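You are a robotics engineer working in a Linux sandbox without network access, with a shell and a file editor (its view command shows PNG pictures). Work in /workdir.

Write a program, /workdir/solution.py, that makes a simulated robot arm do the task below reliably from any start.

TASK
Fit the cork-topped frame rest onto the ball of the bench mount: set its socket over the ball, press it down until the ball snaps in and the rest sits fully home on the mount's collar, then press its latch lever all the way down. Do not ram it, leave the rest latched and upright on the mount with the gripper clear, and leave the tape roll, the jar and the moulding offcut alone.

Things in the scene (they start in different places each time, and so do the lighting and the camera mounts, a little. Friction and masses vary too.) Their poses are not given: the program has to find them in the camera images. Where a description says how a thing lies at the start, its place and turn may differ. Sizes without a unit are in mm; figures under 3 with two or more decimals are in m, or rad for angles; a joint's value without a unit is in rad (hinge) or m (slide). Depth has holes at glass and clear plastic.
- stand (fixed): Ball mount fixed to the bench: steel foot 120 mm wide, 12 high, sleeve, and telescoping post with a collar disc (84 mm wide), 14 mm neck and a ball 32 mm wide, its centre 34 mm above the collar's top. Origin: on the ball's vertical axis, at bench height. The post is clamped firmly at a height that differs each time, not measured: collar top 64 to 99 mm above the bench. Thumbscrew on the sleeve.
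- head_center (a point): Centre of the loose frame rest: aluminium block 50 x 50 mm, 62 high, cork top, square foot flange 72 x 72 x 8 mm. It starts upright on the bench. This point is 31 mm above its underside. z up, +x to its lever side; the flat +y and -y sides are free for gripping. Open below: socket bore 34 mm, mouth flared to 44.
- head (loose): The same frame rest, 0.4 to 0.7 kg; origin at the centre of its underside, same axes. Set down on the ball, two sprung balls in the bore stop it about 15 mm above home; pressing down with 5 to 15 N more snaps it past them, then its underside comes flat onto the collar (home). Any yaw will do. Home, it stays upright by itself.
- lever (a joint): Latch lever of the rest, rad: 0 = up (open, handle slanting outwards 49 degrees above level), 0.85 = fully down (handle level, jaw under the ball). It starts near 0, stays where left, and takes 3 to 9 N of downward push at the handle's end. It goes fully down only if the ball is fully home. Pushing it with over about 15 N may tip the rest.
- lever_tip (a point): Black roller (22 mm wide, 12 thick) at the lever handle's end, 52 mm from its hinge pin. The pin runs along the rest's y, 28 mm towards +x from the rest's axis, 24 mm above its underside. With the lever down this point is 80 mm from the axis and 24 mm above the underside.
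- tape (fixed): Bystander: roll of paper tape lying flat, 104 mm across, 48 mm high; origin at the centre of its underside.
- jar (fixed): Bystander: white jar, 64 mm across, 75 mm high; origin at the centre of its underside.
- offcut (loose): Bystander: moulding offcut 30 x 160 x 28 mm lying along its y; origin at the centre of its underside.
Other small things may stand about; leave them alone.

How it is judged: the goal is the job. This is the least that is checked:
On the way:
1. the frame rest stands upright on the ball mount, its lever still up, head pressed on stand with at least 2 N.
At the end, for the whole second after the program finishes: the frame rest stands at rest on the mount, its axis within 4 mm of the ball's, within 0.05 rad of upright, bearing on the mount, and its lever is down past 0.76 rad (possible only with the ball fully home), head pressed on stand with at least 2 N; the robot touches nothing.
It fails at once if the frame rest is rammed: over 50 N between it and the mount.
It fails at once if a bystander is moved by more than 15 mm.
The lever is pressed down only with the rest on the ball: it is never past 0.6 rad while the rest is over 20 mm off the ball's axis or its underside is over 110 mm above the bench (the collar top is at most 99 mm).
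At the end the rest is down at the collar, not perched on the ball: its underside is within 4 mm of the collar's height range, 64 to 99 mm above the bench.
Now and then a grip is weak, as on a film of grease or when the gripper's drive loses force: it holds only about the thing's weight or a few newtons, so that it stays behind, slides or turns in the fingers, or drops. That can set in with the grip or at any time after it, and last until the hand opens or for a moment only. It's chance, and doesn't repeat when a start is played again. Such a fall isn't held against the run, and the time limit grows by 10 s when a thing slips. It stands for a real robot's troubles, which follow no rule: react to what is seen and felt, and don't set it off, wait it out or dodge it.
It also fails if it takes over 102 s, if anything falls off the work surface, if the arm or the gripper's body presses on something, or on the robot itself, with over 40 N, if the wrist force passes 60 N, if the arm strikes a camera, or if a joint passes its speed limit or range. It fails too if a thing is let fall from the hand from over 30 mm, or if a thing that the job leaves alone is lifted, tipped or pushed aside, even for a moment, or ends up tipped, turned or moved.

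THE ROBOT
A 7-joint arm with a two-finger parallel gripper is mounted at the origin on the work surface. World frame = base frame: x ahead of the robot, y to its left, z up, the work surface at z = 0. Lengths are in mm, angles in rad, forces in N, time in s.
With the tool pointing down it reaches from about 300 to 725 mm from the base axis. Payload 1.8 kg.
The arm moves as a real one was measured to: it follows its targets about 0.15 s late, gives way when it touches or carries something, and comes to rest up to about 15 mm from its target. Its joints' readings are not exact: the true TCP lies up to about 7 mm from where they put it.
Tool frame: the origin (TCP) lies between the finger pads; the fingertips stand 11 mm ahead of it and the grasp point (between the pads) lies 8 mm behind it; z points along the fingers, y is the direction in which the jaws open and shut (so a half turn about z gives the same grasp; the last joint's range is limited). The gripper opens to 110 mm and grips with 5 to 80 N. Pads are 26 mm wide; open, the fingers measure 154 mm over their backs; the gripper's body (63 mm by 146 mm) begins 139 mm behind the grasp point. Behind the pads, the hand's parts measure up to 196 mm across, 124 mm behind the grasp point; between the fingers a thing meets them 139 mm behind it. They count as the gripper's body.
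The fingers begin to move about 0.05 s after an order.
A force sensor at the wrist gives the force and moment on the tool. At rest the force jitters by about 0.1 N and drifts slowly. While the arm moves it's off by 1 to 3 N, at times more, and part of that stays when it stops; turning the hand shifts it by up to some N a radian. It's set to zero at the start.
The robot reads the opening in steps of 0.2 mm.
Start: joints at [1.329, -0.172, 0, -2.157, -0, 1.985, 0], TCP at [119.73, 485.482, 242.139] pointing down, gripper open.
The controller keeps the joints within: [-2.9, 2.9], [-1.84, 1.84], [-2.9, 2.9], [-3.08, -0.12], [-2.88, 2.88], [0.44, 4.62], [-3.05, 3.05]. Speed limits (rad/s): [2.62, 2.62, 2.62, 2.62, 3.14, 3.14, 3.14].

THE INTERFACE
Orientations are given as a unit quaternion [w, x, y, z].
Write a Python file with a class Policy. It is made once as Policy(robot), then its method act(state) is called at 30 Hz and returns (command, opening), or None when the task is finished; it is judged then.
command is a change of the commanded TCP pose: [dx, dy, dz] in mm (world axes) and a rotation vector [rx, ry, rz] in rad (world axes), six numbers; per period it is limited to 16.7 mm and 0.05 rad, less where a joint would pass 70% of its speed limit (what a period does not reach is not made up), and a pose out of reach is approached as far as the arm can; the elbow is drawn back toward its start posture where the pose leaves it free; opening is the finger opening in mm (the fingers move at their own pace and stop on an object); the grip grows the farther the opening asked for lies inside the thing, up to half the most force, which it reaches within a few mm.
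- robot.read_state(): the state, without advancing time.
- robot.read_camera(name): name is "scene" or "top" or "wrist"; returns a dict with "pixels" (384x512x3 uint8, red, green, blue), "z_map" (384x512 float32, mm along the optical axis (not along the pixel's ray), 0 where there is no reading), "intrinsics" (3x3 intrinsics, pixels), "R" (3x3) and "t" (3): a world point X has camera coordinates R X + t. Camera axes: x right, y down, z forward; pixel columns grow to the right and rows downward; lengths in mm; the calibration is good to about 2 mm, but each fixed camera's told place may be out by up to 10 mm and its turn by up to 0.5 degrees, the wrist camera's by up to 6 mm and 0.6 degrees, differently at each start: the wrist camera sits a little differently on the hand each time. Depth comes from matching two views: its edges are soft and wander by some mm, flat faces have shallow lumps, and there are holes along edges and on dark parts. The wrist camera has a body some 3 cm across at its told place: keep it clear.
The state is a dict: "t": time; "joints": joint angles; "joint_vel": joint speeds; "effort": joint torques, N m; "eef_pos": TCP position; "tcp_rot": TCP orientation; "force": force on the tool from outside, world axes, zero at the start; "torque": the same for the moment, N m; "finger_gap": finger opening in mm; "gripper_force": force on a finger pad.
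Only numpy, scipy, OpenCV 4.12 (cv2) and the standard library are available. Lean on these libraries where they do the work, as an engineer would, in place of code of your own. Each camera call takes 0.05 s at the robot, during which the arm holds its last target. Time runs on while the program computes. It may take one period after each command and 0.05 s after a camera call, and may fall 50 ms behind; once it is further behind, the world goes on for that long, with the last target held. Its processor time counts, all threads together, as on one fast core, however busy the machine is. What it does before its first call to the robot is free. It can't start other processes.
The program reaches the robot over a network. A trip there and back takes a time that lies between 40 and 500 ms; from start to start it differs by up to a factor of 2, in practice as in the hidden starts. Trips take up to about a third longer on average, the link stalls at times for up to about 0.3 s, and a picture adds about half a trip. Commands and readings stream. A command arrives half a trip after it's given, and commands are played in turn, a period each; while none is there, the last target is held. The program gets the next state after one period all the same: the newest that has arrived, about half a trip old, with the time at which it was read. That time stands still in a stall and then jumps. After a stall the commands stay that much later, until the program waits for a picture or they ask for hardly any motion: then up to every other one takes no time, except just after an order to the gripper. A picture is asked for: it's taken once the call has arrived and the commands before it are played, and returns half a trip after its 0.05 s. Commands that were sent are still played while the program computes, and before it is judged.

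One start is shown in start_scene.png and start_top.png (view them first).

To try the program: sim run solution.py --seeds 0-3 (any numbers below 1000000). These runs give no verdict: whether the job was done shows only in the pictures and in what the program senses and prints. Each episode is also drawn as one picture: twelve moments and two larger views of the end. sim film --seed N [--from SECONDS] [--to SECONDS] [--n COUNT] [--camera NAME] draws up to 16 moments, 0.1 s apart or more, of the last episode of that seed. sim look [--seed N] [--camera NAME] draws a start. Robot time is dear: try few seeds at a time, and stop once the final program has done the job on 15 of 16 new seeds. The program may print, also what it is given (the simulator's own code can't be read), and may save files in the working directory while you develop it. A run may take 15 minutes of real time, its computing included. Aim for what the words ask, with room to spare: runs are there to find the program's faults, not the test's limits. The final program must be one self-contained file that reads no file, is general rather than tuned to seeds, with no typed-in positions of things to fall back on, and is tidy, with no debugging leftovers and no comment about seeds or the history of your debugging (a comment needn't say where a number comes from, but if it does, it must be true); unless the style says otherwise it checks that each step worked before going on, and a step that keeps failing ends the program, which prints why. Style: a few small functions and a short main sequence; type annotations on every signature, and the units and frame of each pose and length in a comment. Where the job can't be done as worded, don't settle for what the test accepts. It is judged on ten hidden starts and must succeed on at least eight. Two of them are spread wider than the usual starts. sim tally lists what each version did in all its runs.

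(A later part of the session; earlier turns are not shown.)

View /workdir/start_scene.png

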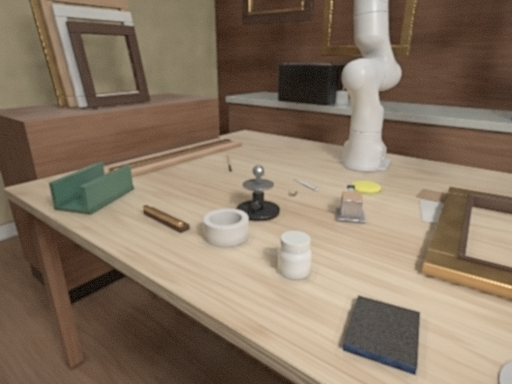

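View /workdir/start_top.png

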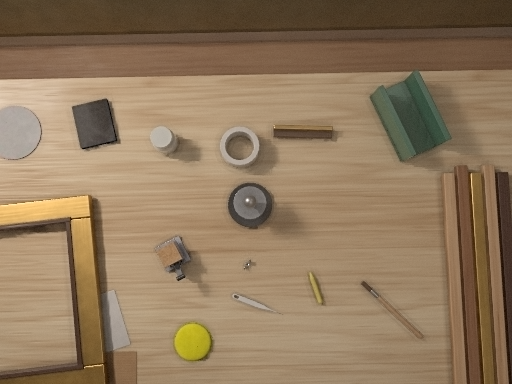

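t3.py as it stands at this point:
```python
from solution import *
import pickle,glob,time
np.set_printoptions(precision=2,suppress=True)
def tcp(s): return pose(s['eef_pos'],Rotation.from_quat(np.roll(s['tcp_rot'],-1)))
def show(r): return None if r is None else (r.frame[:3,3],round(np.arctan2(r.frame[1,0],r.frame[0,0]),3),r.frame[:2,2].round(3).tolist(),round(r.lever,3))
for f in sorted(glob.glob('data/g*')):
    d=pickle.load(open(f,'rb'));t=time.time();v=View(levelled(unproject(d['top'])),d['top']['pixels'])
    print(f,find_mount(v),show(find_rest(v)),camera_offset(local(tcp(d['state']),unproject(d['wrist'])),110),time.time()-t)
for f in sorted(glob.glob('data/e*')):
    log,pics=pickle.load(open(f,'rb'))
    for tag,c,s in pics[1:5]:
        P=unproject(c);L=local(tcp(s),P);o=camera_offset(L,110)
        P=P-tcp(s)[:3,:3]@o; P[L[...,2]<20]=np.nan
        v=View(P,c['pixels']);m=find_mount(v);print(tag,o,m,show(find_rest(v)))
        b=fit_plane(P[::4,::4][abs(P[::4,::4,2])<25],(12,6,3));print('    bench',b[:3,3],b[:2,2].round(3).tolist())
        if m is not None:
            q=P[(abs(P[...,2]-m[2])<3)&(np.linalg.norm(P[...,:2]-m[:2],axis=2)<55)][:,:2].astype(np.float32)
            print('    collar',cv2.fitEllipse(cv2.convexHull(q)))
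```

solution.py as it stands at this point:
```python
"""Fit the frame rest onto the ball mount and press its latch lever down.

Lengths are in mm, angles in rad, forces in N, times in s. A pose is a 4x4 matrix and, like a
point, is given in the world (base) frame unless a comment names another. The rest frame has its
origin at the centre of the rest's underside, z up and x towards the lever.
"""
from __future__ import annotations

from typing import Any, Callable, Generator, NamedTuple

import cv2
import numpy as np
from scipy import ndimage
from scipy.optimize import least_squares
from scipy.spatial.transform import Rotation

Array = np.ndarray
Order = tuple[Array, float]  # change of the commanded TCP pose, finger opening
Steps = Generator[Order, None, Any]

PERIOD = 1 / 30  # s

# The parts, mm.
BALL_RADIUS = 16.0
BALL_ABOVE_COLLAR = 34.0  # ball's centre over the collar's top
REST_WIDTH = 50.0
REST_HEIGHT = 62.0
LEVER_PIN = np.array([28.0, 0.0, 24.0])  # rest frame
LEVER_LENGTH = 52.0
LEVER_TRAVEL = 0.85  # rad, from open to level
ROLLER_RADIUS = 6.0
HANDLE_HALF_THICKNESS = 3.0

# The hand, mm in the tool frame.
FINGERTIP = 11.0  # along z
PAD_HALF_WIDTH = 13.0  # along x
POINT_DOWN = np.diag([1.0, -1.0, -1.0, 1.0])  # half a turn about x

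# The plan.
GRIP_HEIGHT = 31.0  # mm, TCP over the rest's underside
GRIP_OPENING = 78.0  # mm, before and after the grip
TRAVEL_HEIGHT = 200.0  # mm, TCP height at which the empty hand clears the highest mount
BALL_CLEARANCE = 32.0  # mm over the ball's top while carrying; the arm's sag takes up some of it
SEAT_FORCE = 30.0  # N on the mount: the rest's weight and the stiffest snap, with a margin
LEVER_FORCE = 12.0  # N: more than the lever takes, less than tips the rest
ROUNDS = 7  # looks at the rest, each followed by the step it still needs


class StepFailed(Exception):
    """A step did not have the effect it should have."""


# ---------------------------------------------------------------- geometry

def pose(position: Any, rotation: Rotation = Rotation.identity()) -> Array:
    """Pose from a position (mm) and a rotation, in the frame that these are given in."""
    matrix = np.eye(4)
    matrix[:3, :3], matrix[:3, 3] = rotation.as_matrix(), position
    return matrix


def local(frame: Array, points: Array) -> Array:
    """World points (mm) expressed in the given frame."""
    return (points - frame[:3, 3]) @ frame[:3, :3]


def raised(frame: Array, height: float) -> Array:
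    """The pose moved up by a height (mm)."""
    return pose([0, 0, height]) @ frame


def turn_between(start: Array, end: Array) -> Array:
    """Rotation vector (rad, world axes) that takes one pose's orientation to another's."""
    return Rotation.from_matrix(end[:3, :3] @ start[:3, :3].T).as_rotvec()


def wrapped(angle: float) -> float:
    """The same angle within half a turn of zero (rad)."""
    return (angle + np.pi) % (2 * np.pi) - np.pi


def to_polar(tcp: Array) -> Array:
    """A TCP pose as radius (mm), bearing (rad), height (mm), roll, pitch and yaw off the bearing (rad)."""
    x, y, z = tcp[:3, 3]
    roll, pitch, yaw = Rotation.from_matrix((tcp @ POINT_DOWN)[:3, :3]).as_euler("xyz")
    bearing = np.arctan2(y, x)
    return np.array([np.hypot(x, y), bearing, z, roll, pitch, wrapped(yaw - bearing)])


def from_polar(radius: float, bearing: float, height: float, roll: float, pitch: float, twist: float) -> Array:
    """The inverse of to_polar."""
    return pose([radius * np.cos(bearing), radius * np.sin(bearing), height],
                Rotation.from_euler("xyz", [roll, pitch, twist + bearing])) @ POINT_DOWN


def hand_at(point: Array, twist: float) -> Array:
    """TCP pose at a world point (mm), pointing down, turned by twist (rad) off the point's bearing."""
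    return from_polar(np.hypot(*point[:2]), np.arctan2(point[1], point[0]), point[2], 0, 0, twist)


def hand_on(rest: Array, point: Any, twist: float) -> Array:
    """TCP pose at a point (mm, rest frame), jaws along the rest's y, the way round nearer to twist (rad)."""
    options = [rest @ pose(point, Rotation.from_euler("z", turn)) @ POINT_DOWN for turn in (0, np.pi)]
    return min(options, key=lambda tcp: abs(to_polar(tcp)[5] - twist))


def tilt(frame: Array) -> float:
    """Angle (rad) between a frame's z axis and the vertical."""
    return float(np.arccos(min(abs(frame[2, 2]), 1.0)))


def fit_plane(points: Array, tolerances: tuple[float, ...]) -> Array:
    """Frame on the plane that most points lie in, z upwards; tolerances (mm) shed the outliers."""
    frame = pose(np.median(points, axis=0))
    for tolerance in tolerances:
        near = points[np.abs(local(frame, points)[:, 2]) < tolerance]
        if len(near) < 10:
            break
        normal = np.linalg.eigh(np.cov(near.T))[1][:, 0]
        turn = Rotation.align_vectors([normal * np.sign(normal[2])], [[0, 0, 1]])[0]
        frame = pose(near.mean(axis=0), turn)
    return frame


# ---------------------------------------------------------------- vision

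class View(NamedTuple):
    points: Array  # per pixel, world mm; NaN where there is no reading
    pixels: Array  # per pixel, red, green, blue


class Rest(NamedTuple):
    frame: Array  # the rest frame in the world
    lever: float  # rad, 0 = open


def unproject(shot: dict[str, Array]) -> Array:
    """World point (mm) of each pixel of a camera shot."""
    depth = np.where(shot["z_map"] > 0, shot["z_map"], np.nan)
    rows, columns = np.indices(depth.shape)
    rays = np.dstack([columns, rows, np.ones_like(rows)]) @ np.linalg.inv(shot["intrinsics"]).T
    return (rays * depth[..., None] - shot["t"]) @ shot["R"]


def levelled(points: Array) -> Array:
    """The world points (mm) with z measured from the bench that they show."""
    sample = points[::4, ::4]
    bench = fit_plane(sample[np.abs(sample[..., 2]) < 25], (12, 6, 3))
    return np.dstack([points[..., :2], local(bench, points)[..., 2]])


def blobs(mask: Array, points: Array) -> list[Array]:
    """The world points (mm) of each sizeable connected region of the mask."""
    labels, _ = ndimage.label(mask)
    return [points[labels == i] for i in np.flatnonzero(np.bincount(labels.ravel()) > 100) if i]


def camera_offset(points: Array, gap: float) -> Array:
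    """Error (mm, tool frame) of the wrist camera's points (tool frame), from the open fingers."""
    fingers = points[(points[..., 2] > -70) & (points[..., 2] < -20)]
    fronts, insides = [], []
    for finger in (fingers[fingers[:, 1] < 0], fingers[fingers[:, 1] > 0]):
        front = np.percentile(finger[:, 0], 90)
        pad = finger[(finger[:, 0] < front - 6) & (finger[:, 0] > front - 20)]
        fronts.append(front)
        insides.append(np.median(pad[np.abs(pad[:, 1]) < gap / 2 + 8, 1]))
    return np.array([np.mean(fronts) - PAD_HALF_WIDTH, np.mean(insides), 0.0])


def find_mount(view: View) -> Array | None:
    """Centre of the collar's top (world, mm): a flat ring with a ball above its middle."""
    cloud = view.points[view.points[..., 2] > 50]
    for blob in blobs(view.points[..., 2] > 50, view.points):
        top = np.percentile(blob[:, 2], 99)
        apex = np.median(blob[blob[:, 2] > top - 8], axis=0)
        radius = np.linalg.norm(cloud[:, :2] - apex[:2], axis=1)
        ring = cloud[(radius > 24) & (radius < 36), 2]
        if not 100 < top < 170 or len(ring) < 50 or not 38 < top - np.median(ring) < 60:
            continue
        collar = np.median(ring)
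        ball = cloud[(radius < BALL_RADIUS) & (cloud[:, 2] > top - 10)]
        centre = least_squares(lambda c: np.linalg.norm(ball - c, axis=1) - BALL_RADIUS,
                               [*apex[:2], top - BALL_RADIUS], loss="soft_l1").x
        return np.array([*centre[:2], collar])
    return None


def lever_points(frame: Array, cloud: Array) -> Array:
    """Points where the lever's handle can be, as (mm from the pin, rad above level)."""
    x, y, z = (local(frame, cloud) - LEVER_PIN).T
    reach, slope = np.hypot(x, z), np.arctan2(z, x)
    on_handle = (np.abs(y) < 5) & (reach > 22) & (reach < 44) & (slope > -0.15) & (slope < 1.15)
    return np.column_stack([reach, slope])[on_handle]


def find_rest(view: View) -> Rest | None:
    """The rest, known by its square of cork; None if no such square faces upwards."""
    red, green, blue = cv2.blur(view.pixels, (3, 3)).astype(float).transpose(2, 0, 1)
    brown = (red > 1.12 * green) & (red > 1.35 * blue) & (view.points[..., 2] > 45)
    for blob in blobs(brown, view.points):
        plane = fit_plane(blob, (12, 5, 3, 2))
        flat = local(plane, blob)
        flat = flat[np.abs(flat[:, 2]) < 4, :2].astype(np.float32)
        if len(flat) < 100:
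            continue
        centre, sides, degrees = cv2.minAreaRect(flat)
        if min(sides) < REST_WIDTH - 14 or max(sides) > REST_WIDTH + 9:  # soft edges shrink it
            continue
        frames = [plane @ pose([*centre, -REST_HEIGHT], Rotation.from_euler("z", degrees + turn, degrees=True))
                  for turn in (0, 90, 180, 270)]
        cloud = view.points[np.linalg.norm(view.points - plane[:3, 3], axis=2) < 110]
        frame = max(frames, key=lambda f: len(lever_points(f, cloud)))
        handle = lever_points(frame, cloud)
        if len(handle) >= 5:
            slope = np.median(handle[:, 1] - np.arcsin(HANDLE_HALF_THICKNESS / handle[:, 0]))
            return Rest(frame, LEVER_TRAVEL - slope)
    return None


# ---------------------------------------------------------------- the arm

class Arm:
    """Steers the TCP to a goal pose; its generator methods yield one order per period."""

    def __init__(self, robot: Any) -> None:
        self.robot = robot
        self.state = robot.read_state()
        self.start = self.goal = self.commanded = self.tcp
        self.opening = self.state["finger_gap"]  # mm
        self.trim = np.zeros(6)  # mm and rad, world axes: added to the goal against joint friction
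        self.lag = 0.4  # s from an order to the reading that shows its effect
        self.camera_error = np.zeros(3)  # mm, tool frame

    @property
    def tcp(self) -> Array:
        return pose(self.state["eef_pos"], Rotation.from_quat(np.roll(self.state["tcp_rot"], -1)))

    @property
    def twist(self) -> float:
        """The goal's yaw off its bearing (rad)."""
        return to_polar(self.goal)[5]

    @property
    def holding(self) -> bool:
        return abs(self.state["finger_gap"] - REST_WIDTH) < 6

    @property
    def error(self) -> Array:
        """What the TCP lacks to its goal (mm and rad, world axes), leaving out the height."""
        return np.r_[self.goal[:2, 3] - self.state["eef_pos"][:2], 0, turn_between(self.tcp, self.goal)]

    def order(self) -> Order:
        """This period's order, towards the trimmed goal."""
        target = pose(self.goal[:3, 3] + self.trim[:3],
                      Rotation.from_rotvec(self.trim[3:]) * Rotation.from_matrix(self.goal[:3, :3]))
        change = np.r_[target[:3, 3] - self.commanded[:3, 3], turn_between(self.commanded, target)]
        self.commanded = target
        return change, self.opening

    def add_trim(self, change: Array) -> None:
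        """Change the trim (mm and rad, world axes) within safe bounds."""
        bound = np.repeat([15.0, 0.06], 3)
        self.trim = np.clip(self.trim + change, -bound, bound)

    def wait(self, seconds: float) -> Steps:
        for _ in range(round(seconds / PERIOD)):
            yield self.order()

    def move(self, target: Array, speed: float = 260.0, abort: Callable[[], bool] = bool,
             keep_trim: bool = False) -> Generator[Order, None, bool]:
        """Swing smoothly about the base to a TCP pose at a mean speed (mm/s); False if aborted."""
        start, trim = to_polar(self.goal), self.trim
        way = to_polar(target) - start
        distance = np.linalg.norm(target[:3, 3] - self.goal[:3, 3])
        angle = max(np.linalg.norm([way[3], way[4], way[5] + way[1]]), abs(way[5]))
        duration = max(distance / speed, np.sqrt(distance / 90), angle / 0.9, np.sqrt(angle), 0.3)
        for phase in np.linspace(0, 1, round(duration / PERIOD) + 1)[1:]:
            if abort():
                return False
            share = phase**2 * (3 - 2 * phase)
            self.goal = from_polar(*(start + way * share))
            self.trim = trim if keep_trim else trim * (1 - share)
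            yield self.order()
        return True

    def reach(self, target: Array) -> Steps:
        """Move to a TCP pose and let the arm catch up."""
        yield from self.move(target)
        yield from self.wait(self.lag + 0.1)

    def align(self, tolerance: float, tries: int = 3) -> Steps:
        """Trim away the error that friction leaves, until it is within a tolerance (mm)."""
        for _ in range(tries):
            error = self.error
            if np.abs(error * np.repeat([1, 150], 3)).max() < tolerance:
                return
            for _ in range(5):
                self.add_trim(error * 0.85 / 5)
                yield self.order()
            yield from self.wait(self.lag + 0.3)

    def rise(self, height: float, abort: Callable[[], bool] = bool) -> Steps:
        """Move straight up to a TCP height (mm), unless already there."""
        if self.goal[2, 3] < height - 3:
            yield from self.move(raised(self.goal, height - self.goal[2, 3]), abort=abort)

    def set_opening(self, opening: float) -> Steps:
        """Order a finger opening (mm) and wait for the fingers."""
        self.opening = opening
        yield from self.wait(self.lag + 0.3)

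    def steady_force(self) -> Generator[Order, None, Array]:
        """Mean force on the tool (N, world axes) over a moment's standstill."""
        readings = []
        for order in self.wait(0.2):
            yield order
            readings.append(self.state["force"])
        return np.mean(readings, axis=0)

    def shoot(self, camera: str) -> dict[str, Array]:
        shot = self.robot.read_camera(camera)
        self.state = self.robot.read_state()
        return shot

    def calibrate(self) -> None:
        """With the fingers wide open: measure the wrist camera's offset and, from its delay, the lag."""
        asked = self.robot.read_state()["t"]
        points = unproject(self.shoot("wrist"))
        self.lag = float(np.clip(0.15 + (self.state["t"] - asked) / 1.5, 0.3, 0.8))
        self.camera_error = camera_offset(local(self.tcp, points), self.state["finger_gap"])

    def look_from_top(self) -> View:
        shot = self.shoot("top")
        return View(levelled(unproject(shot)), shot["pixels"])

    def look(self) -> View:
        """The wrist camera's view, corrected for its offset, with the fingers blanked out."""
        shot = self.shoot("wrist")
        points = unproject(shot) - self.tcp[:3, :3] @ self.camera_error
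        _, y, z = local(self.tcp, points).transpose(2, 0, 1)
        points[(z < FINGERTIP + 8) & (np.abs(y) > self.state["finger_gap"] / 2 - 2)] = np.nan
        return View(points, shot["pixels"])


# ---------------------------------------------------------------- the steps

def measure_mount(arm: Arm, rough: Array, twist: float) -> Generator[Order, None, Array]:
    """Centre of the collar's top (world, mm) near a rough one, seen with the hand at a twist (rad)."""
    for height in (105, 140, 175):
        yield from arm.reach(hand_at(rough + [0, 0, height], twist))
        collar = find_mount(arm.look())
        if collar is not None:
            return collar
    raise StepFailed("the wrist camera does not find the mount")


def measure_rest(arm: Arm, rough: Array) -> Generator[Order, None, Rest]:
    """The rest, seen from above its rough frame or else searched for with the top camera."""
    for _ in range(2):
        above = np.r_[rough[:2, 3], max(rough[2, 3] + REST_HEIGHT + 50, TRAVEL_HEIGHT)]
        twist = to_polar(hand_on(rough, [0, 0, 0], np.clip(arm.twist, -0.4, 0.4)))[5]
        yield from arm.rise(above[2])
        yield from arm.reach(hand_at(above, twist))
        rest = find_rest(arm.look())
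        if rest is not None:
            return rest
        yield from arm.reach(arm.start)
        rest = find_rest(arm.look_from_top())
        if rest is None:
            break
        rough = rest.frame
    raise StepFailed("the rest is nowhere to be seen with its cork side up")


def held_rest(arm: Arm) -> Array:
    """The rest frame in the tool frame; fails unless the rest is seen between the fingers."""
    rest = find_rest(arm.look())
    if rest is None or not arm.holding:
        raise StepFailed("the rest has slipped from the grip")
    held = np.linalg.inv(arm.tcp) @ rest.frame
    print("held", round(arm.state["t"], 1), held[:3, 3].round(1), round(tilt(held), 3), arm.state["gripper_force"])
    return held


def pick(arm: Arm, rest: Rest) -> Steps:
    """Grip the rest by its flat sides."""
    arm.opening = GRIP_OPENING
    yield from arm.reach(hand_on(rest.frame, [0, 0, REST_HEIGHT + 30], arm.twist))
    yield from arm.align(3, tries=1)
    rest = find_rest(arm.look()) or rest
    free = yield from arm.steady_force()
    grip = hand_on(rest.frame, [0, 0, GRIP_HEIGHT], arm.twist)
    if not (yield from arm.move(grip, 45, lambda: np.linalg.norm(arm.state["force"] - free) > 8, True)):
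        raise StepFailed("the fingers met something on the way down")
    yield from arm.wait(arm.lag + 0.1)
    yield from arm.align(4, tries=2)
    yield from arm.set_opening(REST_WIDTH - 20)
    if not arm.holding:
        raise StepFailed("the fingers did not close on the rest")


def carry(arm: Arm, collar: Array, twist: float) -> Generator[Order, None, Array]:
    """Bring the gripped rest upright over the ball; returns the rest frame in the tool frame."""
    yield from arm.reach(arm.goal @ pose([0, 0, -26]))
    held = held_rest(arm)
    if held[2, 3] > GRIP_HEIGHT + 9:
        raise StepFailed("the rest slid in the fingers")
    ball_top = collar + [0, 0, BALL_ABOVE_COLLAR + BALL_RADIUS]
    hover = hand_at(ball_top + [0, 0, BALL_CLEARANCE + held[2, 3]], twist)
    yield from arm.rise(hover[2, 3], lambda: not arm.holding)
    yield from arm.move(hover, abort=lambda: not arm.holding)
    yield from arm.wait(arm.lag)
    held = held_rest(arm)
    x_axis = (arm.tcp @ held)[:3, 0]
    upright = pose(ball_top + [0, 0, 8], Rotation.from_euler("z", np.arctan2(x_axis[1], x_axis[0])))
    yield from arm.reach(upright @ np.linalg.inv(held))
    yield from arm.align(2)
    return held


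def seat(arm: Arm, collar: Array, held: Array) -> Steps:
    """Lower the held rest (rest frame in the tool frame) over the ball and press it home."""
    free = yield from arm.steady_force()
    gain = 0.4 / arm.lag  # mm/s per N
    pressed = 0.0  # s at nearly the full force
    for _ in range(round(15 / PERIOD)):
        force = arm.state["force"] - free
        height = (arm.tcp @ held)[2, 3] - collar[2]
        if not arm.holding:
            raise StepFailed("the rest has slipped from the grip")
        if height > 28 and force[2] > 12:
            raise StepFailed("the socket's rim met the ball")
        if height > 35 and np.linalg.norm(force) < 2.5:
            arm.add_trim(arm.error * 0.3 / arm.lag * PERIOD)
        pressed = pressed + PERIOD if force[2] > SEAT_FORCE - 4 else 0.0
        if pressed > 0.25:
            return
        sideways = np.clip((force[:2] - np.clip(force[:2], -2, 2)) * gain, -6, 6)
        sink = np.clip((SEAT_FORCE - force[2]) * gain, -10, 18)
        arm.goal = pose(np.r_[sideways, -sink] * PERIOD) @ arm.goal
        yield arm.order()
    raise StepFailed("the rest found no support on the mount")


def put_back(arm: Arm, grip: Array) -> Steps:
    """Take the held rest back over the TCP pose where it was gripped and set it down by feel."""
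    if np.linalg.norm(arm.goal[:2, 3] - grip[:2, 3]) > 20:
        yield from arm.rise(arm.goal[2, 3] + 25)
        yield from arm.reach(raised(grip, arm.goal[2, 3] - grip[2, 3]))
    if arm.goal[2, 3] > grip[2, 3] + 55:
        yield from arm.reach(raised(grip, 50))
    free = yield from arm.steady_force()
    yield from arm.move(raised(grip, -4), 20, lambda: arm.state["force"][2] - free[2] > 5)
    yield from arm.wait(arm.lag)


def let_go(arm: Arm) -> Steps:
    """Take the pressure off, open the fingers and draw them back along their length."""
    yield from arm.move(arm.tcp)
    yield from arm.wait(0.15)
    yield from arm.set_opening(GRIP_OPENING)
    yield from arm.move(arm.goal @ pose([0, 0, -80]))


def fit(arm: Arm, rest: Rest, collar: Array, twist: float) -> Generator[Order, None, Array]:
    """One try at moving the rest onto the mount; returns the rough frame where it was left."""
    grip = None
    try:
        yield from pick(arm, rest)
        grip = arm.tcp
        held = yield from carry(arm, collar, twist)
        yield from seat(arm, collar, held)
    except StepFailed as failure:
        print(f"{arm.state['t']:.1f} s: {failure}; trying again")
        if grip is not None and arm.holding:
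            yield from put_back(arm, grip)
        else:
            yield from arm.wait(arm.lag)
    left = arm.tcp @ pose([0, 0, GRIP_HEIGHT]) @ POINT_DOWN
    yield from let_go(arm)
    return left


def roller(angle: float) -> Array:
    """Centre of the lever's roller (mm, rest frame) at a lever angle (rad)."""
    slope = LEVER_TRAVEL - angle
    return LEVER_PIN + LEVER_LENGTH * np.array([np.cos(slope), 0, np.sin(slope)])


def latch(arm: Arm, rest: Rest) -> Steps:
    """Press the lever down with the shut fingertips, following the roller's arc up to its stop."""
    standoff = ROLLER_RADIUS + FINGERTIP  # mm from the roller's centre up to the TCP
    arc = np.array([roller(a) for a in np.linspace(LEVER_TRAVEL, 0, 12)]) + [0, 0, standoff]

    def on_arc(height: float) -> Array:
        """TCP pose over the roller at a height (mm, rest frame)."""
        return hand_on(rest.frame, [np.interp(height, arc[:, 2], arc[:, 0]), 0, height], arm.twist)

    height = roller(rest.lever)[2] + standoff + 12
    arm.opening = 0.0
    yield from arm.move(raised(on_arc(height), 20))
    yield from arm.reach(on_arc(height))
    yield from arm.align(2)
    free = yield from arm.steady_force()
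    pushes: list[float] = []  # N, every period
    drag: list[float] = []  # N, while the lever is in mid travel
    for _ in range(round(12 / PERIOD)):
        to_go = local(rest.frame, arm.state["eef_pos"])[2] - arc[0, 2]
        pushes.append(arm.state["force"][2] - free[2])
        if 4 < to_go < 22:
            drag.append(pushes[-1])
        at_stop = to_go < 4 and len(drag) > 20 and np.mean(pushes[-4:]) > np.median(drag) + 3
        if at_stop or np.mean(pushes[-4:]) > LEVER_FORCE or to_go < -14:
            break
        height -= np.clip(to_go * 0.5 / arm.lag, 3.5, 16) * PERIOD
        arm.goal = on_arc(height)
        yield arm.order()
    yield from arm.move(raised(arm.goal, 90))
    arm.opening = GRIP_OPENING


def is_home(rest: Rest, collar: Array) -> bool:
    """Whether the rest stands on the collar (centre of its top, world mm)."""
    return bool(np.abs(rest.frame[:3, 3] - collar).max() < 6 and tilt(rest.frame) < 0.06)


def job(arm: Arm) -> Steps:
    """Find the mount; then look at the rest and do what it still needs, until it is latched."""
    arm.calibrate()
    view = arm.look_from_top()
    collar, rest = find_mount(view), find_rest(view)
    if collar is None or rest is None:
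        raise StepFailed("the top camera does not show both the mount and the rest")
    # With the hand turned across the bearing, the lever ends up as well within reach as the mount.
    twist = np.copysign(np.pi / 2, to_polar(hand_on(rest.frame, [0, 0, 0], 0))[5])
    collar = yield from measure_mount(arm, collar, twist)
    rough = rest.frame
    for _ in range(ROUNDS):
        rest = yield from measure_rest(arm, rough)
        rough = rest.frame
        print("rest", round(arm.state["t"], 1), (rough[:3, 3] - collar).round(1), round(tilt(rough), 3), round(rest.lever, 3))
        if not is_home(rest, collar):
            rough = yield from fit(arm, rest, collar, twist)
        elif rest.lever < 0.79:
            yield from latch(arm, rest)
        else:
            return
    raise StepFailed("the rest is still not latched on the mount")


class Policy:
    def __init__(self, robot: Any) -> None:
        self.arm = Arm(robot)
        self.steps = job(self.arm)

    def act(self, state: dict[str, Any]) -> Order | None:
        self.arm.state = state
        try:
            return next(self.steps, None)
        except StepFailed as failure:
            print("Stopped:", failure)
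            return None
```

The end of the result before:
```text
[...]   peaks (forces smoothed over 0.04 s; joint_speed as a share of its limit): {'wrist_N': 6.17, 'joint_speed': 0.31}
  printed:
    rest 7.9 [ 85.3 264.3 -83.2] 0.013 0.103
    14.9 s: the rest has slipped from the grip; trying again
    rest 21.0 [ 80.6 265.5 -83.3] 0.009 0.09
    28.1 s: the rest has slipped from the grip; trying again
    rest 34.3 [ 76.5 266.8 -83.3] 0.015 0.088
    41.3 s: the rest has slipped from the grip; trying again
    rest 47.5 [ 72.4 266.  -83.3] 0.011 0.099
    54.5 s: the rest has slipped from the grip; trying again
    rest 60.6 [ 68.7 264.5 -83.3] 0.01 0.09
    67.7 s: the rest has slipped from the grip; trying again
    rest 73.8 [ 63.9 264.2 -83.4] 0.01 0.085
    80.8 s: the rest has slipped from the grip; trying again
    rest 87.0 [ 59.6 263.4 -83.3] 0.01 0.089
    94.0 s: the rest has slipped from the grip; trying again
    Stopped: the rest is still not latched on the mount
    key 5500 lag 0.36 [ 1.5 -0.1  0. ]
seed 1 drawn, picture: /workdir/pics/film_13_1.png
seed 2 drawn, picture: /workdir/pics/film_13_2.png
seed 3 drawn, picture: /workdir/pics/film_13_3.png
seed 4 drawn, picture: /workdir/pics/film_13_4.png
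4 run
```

```bash
cd /workdir; cat > t5.py <<'E'
from solution import *
import pickle,sys
np.set_printoptions(precision=2,suppress=True)
def mk(pics,i):
    n,c,s=pics[i]
    T=lambda s:pose(s['eef_pos'],Rotation.from_quat(np.roll(s['tcp_rot'],-1)))
    class R:
        def read_state(_):return s
        def read_camera(_,n):return c
    a=Arm(R());a.camera_error=camera_offset(local(T(pics[0][2]),unproject(pics[0][1])),110)
    return a.look() if n=='wrist' else a.look_from_top()
if __name__=='__main__':
  ims=[]
  for a in sys.argv[1:]:
    k,i=a.split(':');log,pics=pickle.load(open(f'data/r{k}.pkl','rb'));view=mk(pics,int(i))
    red, green, blue = cv2.blur(view.pixels, (3, 3)).astype(float).transpose(2, 0, 1)
    brown = (red > 1.12 * green) & (red > 1.35 * blue) & (view.points[..., 2] > 45)
    for blob in blobs(brown, view.points):
        plane = fit_plane(blob, (12, 5, 3, 2)); flat = local(plane, blob)
        flat = flat[np.abs(flat[:, 2]) < 4, :2].astype(np.float32)
        print(a,len(blob),len(flat),plane[:3,3],plane[:3,2],np.round(cv2.minAreaRect(flat)[1]))
    h=cv2.applyColorMap(np.clip(np.nan_to_num(view.points[...,2])*1.3,0,255).astype(np.uint8),cv2.COLORMAP_TURBO)
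    ims.append(np.vstack([view.pixels[...,::-1],h,np.dstack([brown*255]*3).astype(np.uint8)]))
  cv2.imwrite('a.png',np.hstack(ims))
E
python3 t5.py 3972:5 5500:5 7827:1 7827:3
```

View /workdir/a.png

```text
3972:5 8919 8153 [ 527.11 -216.2    82.28] [-0.02  0.01  1.  ] [44. 93.]
5500:5 678 678 [763.73 212.32  55.45] [ 0.12 -0.99  0.07] [24. 33.]
5500:5 9468 8756 [680.4  127.41  79.65] [-0.02 -0.    1.  ] [93. 44.]
5500:5 1549 1549 [697.49 140.41 195.76] [-0.64 -0.5   0.58] [65. 44.]
7827:1 341 242 [612.91  90.39  61.77] [-0.04  0.02  1.  ] [43. 44.]
7827:3 1294 534 [767.84 207.03  52.91] [-0.16 -0.61  0.78] [38. 56.]
7827:3 2958 2729 [610.88  84.66  65.42] [-0.01  0.01  1.  ] [49. 51.]
7827:3 288 204 [556.97 108.93  61.95] [ 0.76 -0.19  0.62] [19. 32.]
7827:3 128 125 [477.77 -82.37  73.55] [-0.81 -0.29  0.51] [73. 22.]
```

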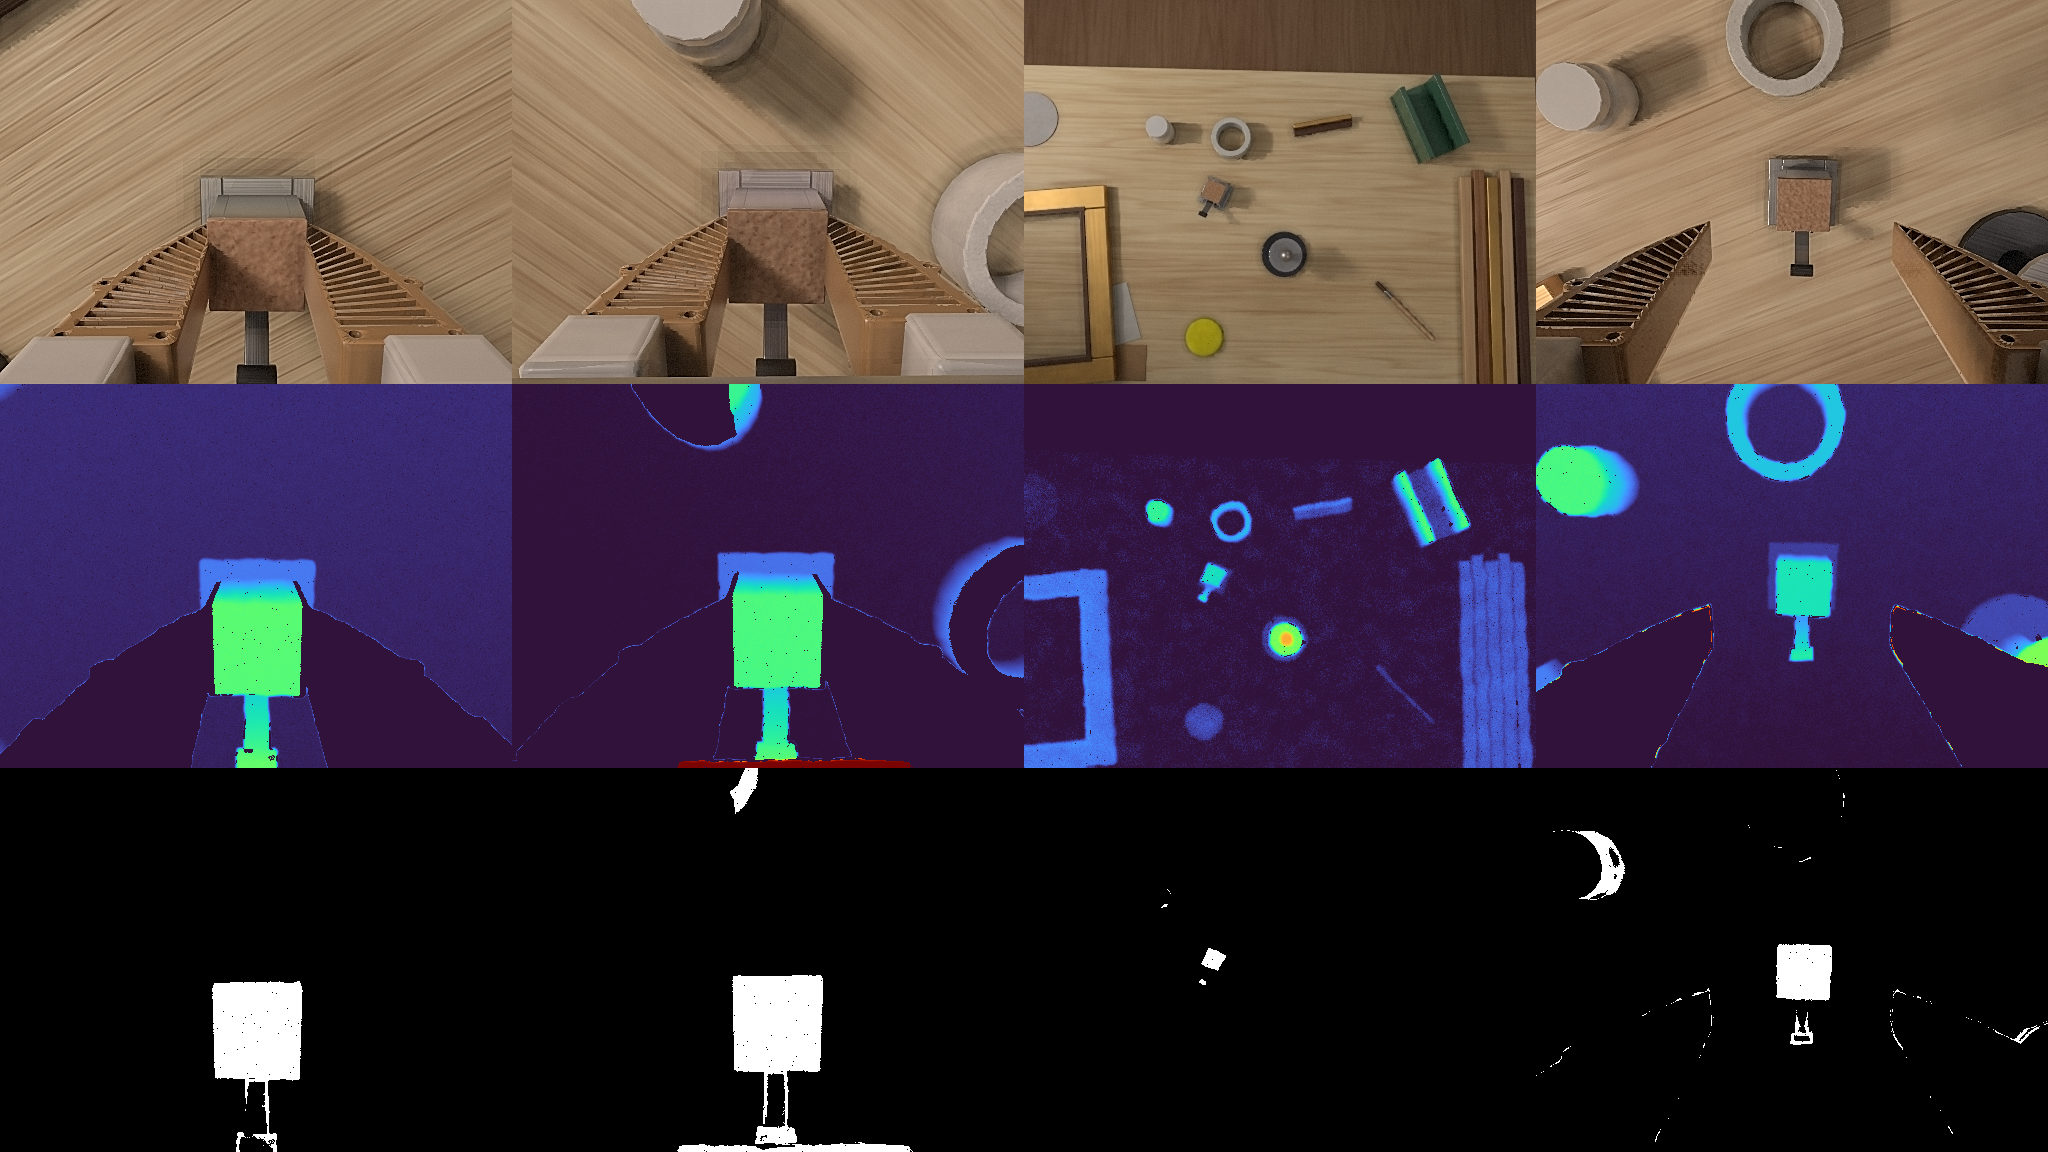

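```bash
cd /workdir; python3 - <<'E'
s=open('solution.py').read()
a=s.index('def find_rest(');b=s.index('# ---------------------------------------------------------------- the arm')
s=s[:a]+'''def cork_square(blob: Array) -> Array | None:
    """Frame at the middle of a blob of world points (mm), if it is a flat square of the rest's width."""
    plane = fit_plane(blob, (12, 5, 3, 2))
    flat = local(plane, blob)
    flat = flat[np.abs(flat[:, 2]) < 4, :2].astype(np.float32)
    if len(flat) < 0.6 * len(blob) or tilt(plane) > 0.8:
        return None
    centre, sides, degrees = cv2.minAreaRect(flat)
    sized = REST_WIDTH - 14 < min(sides) and max(sides) < REST_WIDTH + 8  # soft edges shrink it
    filled = cv2.contourArea(cv2.convexHull(flat)) > 0.8 * np.prod(sides) and np.hypot(*centre) < 4
    DBG.append((len(flat) / len(blob), *sides, cv2.contourArea(cv2.convexHull(flat)) / np.prod(sides), np.hypot(*centre), sized and filled))
    if not (sized and filled):
        return None
    return plane @ pose([*centre, 0], Rotation.from_euler("z", degrees, degrees=True))


def find_rest(view: View) -> Rest | None:
    """The rest, known by its square of cork and the lever beside it; None if it is not seen."""
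    red, green, blue = cv2.blur(view.pixels, (3, 3)).astype(float).transpose(2, 0, 1)
    brown = (red > 1.16 * green) & (red > 1.4 * blue) & (view.points[..., 2] > 45)
    brown = ndimage.binary_opening(ndimage.binary_fill_holes(brown), np.ones((5, 5)))
    for blob in blobs(brown, view.points):
        cork = cork_square(blob)
        if cork is None:
            continue
        cloud = view.points[np.linalg.norm(view.points - cork[:3, 3], axis=2) < 110]
        frames = [cork @ pose([0, 0, -REST_HEIGHT], Rotation.from_euler("z", k * np.pi / 2)) for k in range(4)]
        frame = max(frames, key=lambda f: len(lever_points(f, cloud)))
        handle = lever_points(frame, cloud)
        DBG.append([len(lever_points(f, cloud)) for f in frames])
        if len(handle) >= 4:
            slope = np.median(handle[:, 1] - np.arcsin(HANDLE_HALF_THICKNESS / handle[:, 0]))
            return Rest(frame, LEVER_TRAVEL - slope)
    return None

DBG=[]
'''+s[b:]
s=s.replace('''    labels, _ = ndimage.label(mask)
''','''    labels, _ = ndimage.label(mask)
    labels[np.isnan(points[..., 2])] = 0
''')
s=s.replace('''        _, y, z = local(self.tcp, points).transpose(2, 0, 1)
        points[(z < FINGERTIP + 8) & (np.abs(y) > self.state["finger_gap"] / 2 - 2)] = np.nan
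''','''        x, y, z = local(self.tcp, points).transpose(2, 0, 1)
        fingers = (z < FINGERTIP + 8) & (np.abs(x) < 35) & (np.abs(y) > self.state["finger_gap"] / 2 - 2)
        points[fingers | (z < -90)] = np.nan
''').replace("with the fingers blanked out","with the hand itself blanked out")
open('solution.py','w').write(s)
E
cat > t6.py <<'E'
from t5 import *
import glob,solution
for f in sorted(glob.glob('data/r*')):
    log,pics=pickle.load(open(f,'rb'))
    for i in range(1,min(len(pics),10)):
        v=mk(pics,i);solution.DBG.clear();r=find_rest(v)
        col=''
        if r is not None:
            L=local(r.frame,v.points);k=(abs(L[...,:2]).max(2)<20)&(abs(L[...,2]-62)<5);c=cv2.blur(v.pixels,(3,3))[k].astype(float)
            col=(np.percentile(c[:,0]/c[:,1],[2,50]),np.percentile(c[:,0]/c[:,2],[2,50]))
        print(f[6:10],i,pics[i][0],None if r is None else (r.frame[:3,3],round(float(r.lever),2)),*[np.array(d) for d in solution.DBG],*col)
E
python3 t6.py; python3 t3.py | head -6
```

```text
3972 1 top (array([ 507.84, -197.91,    0.2 ]), 0.17) [ 0.77 46.63 45.95  0.9   0.38  1.  ] [ 0 26  0  0] [1.27 1.32] [1.68 1.85]
3972 2 wrist None
3972 3 wrist (array([ 525.38, -216.65,    6.11]), 0.09) [ 0.92 48.62 48.88  0.98  1.01  1.  ] [  0 228   0   0] [1.33 1.36] [1.72 1.8 ]
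3972 4 wrist (array([ 524.34, -216.41,    5.49]), 0.08) [ 0.94 49.61 51.37  0.98  1.56  1.  ] [  5 426   6   0] [1.34 1.38] [1.74 1.84]
3972 5 wrist (array([ 527.34, -215.89,   20.27]), 0.06) [ 0.96 44.22 52.8   0.98  2.11  1.  ] [  0 737   0   0] [1.35 1.41] [1.76 1.91]
3972 6 wrist (array([ 519.88, -212.19,    5.86]), 0.07) [ 0.93 48.24 50.6   0.98  1.04  1.  ] [  0 218   0   0] [1.33 1.36] [1.73 1.81]
3972 7 wrist (array([ 519.54, -212.3 ,    5.43]), 0.08) [ 0.94 49.09 51.17  0.98  1.32  1.  ] [  4 421   6   0] [1.34 1.38] [1.74 1.84]
3972 8 wrist (array([ 522.55, -212.54,   15.01]), 0.07) [ 0.96 43.86 51.79  0.99  2.18  1.  ] [  0 690   0   0] [1.35 1.41] [1.76 1.92]
3972 9 wrist (array([ 517.49, -210.41,    5.92]), 0.08) [ 0.93 48.02 51.41  0.98  0.82  1.  ] [  0 204   0   0] [1.32 1.36] [1.72 1.81]
5500 1 top (array([670.38, 123.83,  -0.01]), 0.07) [ 0.75 47.18 41.01  0.93  0.65  1.  ] [ 0  0 16  0] [1.26 1.32] [1.62 1.83]
5500 2 wrist None
5500 3 wrist (array([680.2 , 125.62,   0.96]), 0.1) [ 0.95 49.55 48.85  0.96  0.65  1.  ] [  0   0 195   0] [1.32 1.35] [1.71 1.79]
5500 4 wrist (array([678.59, 125.58,   0.45]), 0.07) [ 0.95 50.43 49.79  0.97  1.59  1.  ] [  0  18 419  16] [1.32 1.36] [1.71 1.81]
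5500 5 wrist (array([682.31, 127.99,  17.64]), 0.07) [ 0.97 52.02 44.17  0.98  2.07  1.  ] [  0   0 716   0] [1.33 1.38] [1.73 1.86]
5500 6 wrist (array([675.39, 126.94,   0.82]), 0.09) [ 0.95 49.84 49.28  0.97  1.03  1.  ] [  0   0 204   0] [1.32 1.35] [1.71 1.79]
5500 7 wrist (array([674.26, 127.38,   0.39]), 0.08) [ 0.95 50.75 48.92  0.98  1.25  1.  ] [  0  11 427  25] [1.32 1.36] [1.71 1.82]
5500 8 wrist (array([678.75, 129.38,  17.53]), 0.08) [ 0.98 51.99 44.04  0.98  1.96  1.  ] [  0   0 717   0] [1.33 1.38] [1.73 1.86]
5500 9 wrist (array([671.41, 128.06,   0.85]), 0.09) [ 0.95 50.27 48.14  0.97  1.33  1.  ] [  0   0 205   0] [1.32 1.35] [1.71 1.79]
6102 1 top (array([ 566.69, -317.1 ,    0.68]), 0.13) [ 0.79 44.51 46.61  0.91  1.07  1.  ] [24  0  0  0] [1.27 1.33] [1.61 1.82]
6102 2 wrist None
6102 3 wrist (array([ 571.01, -321.81,    6.28]), 0.03) [ 0.93 50.39 48.43  0.98  1.26  1.  ] [180   0   0   0] [1.34 1.38] [1.73 1.81]
6102 4 wrist (array([ 571.03, -321.16,    6.3 ]), 0.04) [ 0.95 51.28 50.11  0.97  1.45  1.  ] [328  10   0  12] [1.34 1.39] [1.73 1.85]
6102 5 wrist (array([ 575.09, -320.86,   23.22]), 0.04) [ 0.97 51.75 44.17  0.99  1.9   1.  ] [531   0   0   0] [1.35 1.42] [1.74 1.92]
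6102 6 wrist (array([468.94,  61.58, 147.96]), 0.04) [ 0.99 44.2  51.8   0.98  1.84  1.  ] [  0 516   0   0] [1.34 1.38] [1.71 1.81]
6102 7 wrist (array([476.53,  63.47,  73.91]), 0.05) [ 0.95 49.23 50.82  0.98  1.13  1.  ] [  0 261   0   0] [1.34 1.38] [1.71 1.81]
6102 8 wrist (array([474.84,  63.05,  73.81]), 0.86) [ 0.95 49.37 50.78  0.97  1.09  1.  ] [  0 356   0   0] [1.34 1.38] [1.72 1.81]
6486 1 top (array([632.8 , 235.02,  -0.64]), 0.16) [ 0.78 45.06 50.36  0.92  0.31  1.  ] [ 0 32  0  0] [1.28 1.31] [1.7 1.8]
6486 2 wrist None
6486 3 wrist (array([629.54, 236.69,   6.22]), 0.07) [ 0.94 48.3  50.61  0.97  0.81  1.  ] [  0 171   0   0] [1.32 1.35] [1.72 1.8 ]
6486 4 wrist (array([629.44, 236.89,   6.07]), 0.09) [ 0.95 49.35 50.9   0.98  1.39  1.  ] [  6 334   4   0] [1.32 1.35] [1.72 1.8 ]
6486 5 wrist (array([639.01, 239.89,  10.78]), 0.09) [ 0.99 44.01 51.52  0.99  1.73  1.  ] [  0 531   0   0] [1.32 1.36] [1.72 1.81]
6486 6 wrist (array([ 534.64, -280.73,  162.99]), 0.09) [ 0.99 52.23 44.02  0.99  2.22  1.  ] [542   0   0   0] [1.32 1.36] [1.71 1.81]
6486 7 wrist (array([ 531.31, -286.32,  102.95]), 0.08) [ 0.95 49.82 49.55  0.98  1.35  1.  ] [266   0   0   0] [1.31 1.34] [1.69 1.77]
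6486 8 wrist (array([ 529.29, -285.22,  102.81]), 0.85) [ 0.95 50.72 49.02  0.98  1.43  1.  ] [407   0   0   0] [1.31 1.34] [1.69 1.77]
7827 1 top (array([614.18,  89.13,  -0.14]), 0.23) [ 0.74 43.18 43.9   0.91  1.29  1.  ] [ 0 29  0  0] [1.28 1.34] [1.65 1.84]
7827 2 wrist None [ 0.92 28.23 18.7   0.83  1.58  0.  ]
7827 3 wrist (array([610.92,  84.65,   3.42]), 0.06) [ 0.94 49.48 50.88  0.97  0.9   1.  ] [  0 224   0   0] [1.33 1.36] [1.73 1.82]
7827 4 wrist None
7827 5 wrist None
7827 6 top (array([616.97,  90.47,   0.43]), 0.07) [ 0.74 46.1  44.86  0.92  1.51  1.  ] [ 0 23  0  0] [1.28 1.33] [1.66 1.83]
7827 7 wrist (array([610.26,  85.06,   3.92]), 0.05) [ 0.92 50.16 50.    0.94  1.01  1.  ] [  0 210   0   0] [1.32 1.36] [1.72 1.8 ]
7827 8 wrist None
7827 9 wrist None
data/g0_6102.pkl [468.38  57.    67.37] (array([ 566.69, -317.1 ,    0.68]), np.float64(0.475), [0.005, -0.055], np.float64(0.127)) [ 0.16 -0.25  0.  ] 0.0496823787689209
data/g1_6486.pkl [ 532.19 -278.96   96.65] (array([632.8 , 235.02,  -0.64]), np.float64(1.637), [-0.006, 0.052], np.float64(0.163)) [-3.08  1.42  0.  ] 0.042464256286621094
data/g2_7827.pkl [454.82 -96.1   87.71] (array([614.18,  89.13,  -0.14]), np.float64(2.794), [-0.034, 0.015], np.float64(0.226)) [-4.33  0.55  0.  ] 0.044831037521362305
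data/g3_3972.pkl [519.2   82.    65.16] (array([ 507.84, -197.91,    0.2 ]), np.float64(2.602), [0.073, 0.003], np.float64(0.167)) [-2.18 -4.42  0.  ] 0.04160141944885254
data/g4_5715.pkl [545.42  39.02  98.69] (array([665.68, -65.21,  -0.36]), np.float64(2.383), [0.074, 0.03], np.float64(0.217)) [4.52 1.11 0.  ] 0.03974461555480957
data/g5_5500.pkl [ 582.64 -134.81   82.6 ] (array([670.38, 123.83,  -0.01]), np.float64(-2.5), [-0.037, 0.018], np.float64(0.07)) [ 1.57 -0.16  0.  ] 0.04945993423461914
```

```bash
cd /workdir; python3 - <<'E'
import re
s=open('solution.py').read()
s=re.sub(r'.*DBG.append.*\n','',s).replace("\nDBG=[]\n","\n")
s=s.replace("(red > 1.16 * green) & (red > 1.4 * blue)","(red > 1.18 * green) & (red > 1.42 * blue)")
s=s.replace('''        shot = self.robot.read_camera(camera)
        self.state = self.robot.read_state()
''','''        """Take a picture. All orders have been played by then, so a TCP at rest far from its goal
        means that the controller cut some of them short: carry on from where it is."""
        shot = self.robot.read_camera(camera)
        self.state = self.robot.read_state()
        astray = np.linalg.norm(self.error[:3]) > 25 or np.linalg.norm(self.error[3:]) > 0.15
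        if astray and np.abs(self.state["joint_vel"]).max() < 0.03:
            self.goal = self.commanded = self.tcp
            self.trim = np.zeros(6)
''')
open('solution.py','w').write(s)
E
cat solution.py tail.txt > dev.py; rm data/r*; sim run dev.py --seeds 1,2,4,5
```

```text
seed 1: ran (45.36 s, 0.12 s of it while the program computed)
  peaks (forces smoothed over 0.04 s; joint_speed as a share of its limit): {'wrist_N': 24.27, 'joint_speed': 0.38}
  printed:
    rest 8.4 [  -6.  -286.1  -64.4] 0.008 0.089
    held 15.7 [-0.4  0.4 31.5] 0.009 39.98312358799012
    held 19.6 [ 0.1  0.4 31.5] 0.01 39.98257939620089
    rest 30.6 [1.  1.  0.2] 0.015 0.077
    rest 43.8 [ 0.4 -0.9  0.1] 0.015 0.856
    key 3972 lag 0.4 [-2.2 -4.4  0. ]
seed 2: ran (41.55 s, 0.07 s of it while the program computed)
  peaks (forces smoothed over 0.04 s; joint_speed as a share of its limit): {'wrist_N': 27.54, 'joint_speed': 0.32}
  printed:
    rest 7.9 [161.2 185.6 -86.3] 0.015 0.057
    held 14.7 [-2.6 -0.2 31.3] 0.007 39.971637132330216
    held 18.4 [-2.5 -0.2 31.3] 0.007 39.97136295765813
    rest 28.7 [ 1.3 -0.9  0.4] 0.01 0.05
    rest 40.0 [-1.  -0.7  0.3] 0.007 0.856
    key 7827 lag 0.35 [-4.3  0.6  0. ]
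seed 4: ran (56.04 s, 0.09 s of it while the program computed)
  peaks (forces smoothed over 0.04 s; joint_speed as a share of its limit): {'wrist_N': 27.67, 'joint_speed': 0.31}
  printed:
    rest 7.9 [ 84.7 264.4 -82.4] 0.014 0.096
    held 14.9 [-6.7 -0.2 52.2] 0.022 21.451336070895195
    14.9 s: the rest slid in the fingers; trying again
    rest 21.2 [ 85.3 264.1 -82.5] 0.015 0.089
    held 28.2 [ 0.5 -0.1 31.1] 0.002 39.99439450562569
    held 32.0 [ 0.1 -0.1 31.1] 0.001 39.994452359518675
    rest 43.1 [ 1.6 -0.3  0.1] 0.014 0.077
    rest 54.5 [-0.3  0.4  0. ] 0.012 0.849
    key 5500 lag 0.36 [ 1.5 -0.1  0. ]
seed 5: ran (40.9 s, 0.07 s of it while the program computed)
  peaks (forces smoothed over 0.04 s; joint_speed as a share of its limit): {'wrist_N': 24.84, 'joint_speed': 0.35}
  printed:
    rest 7.2 [ 126.7 -104.   -98.1] 0.014 0.064
    held 14.2 [ 0.1  0.1 31. ] 0.004 39.99915897846222
    held 17.6 [-0.   0.1 30.9] 0.004 39.99905526638031
    rest 28.1 [ 1.  -0.8  0.2] 0.012 0.064
    rest 39.4 [-0.4 -1.1  0.2] 0.012 0.851
    key 5715 lag 0.36 [4.5 1.1 0. ]
seed 1 drawn, picture: /workdir/pics/film_17_1.png
seed 2 drawn, picture: /workdir/pics/film_17_2.png
seed 4 drawn, picture: /workdir/pics/film_17_4.png
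seed 5 drawn, picture: /workdir/pics/film_17_5.png
4 run
```

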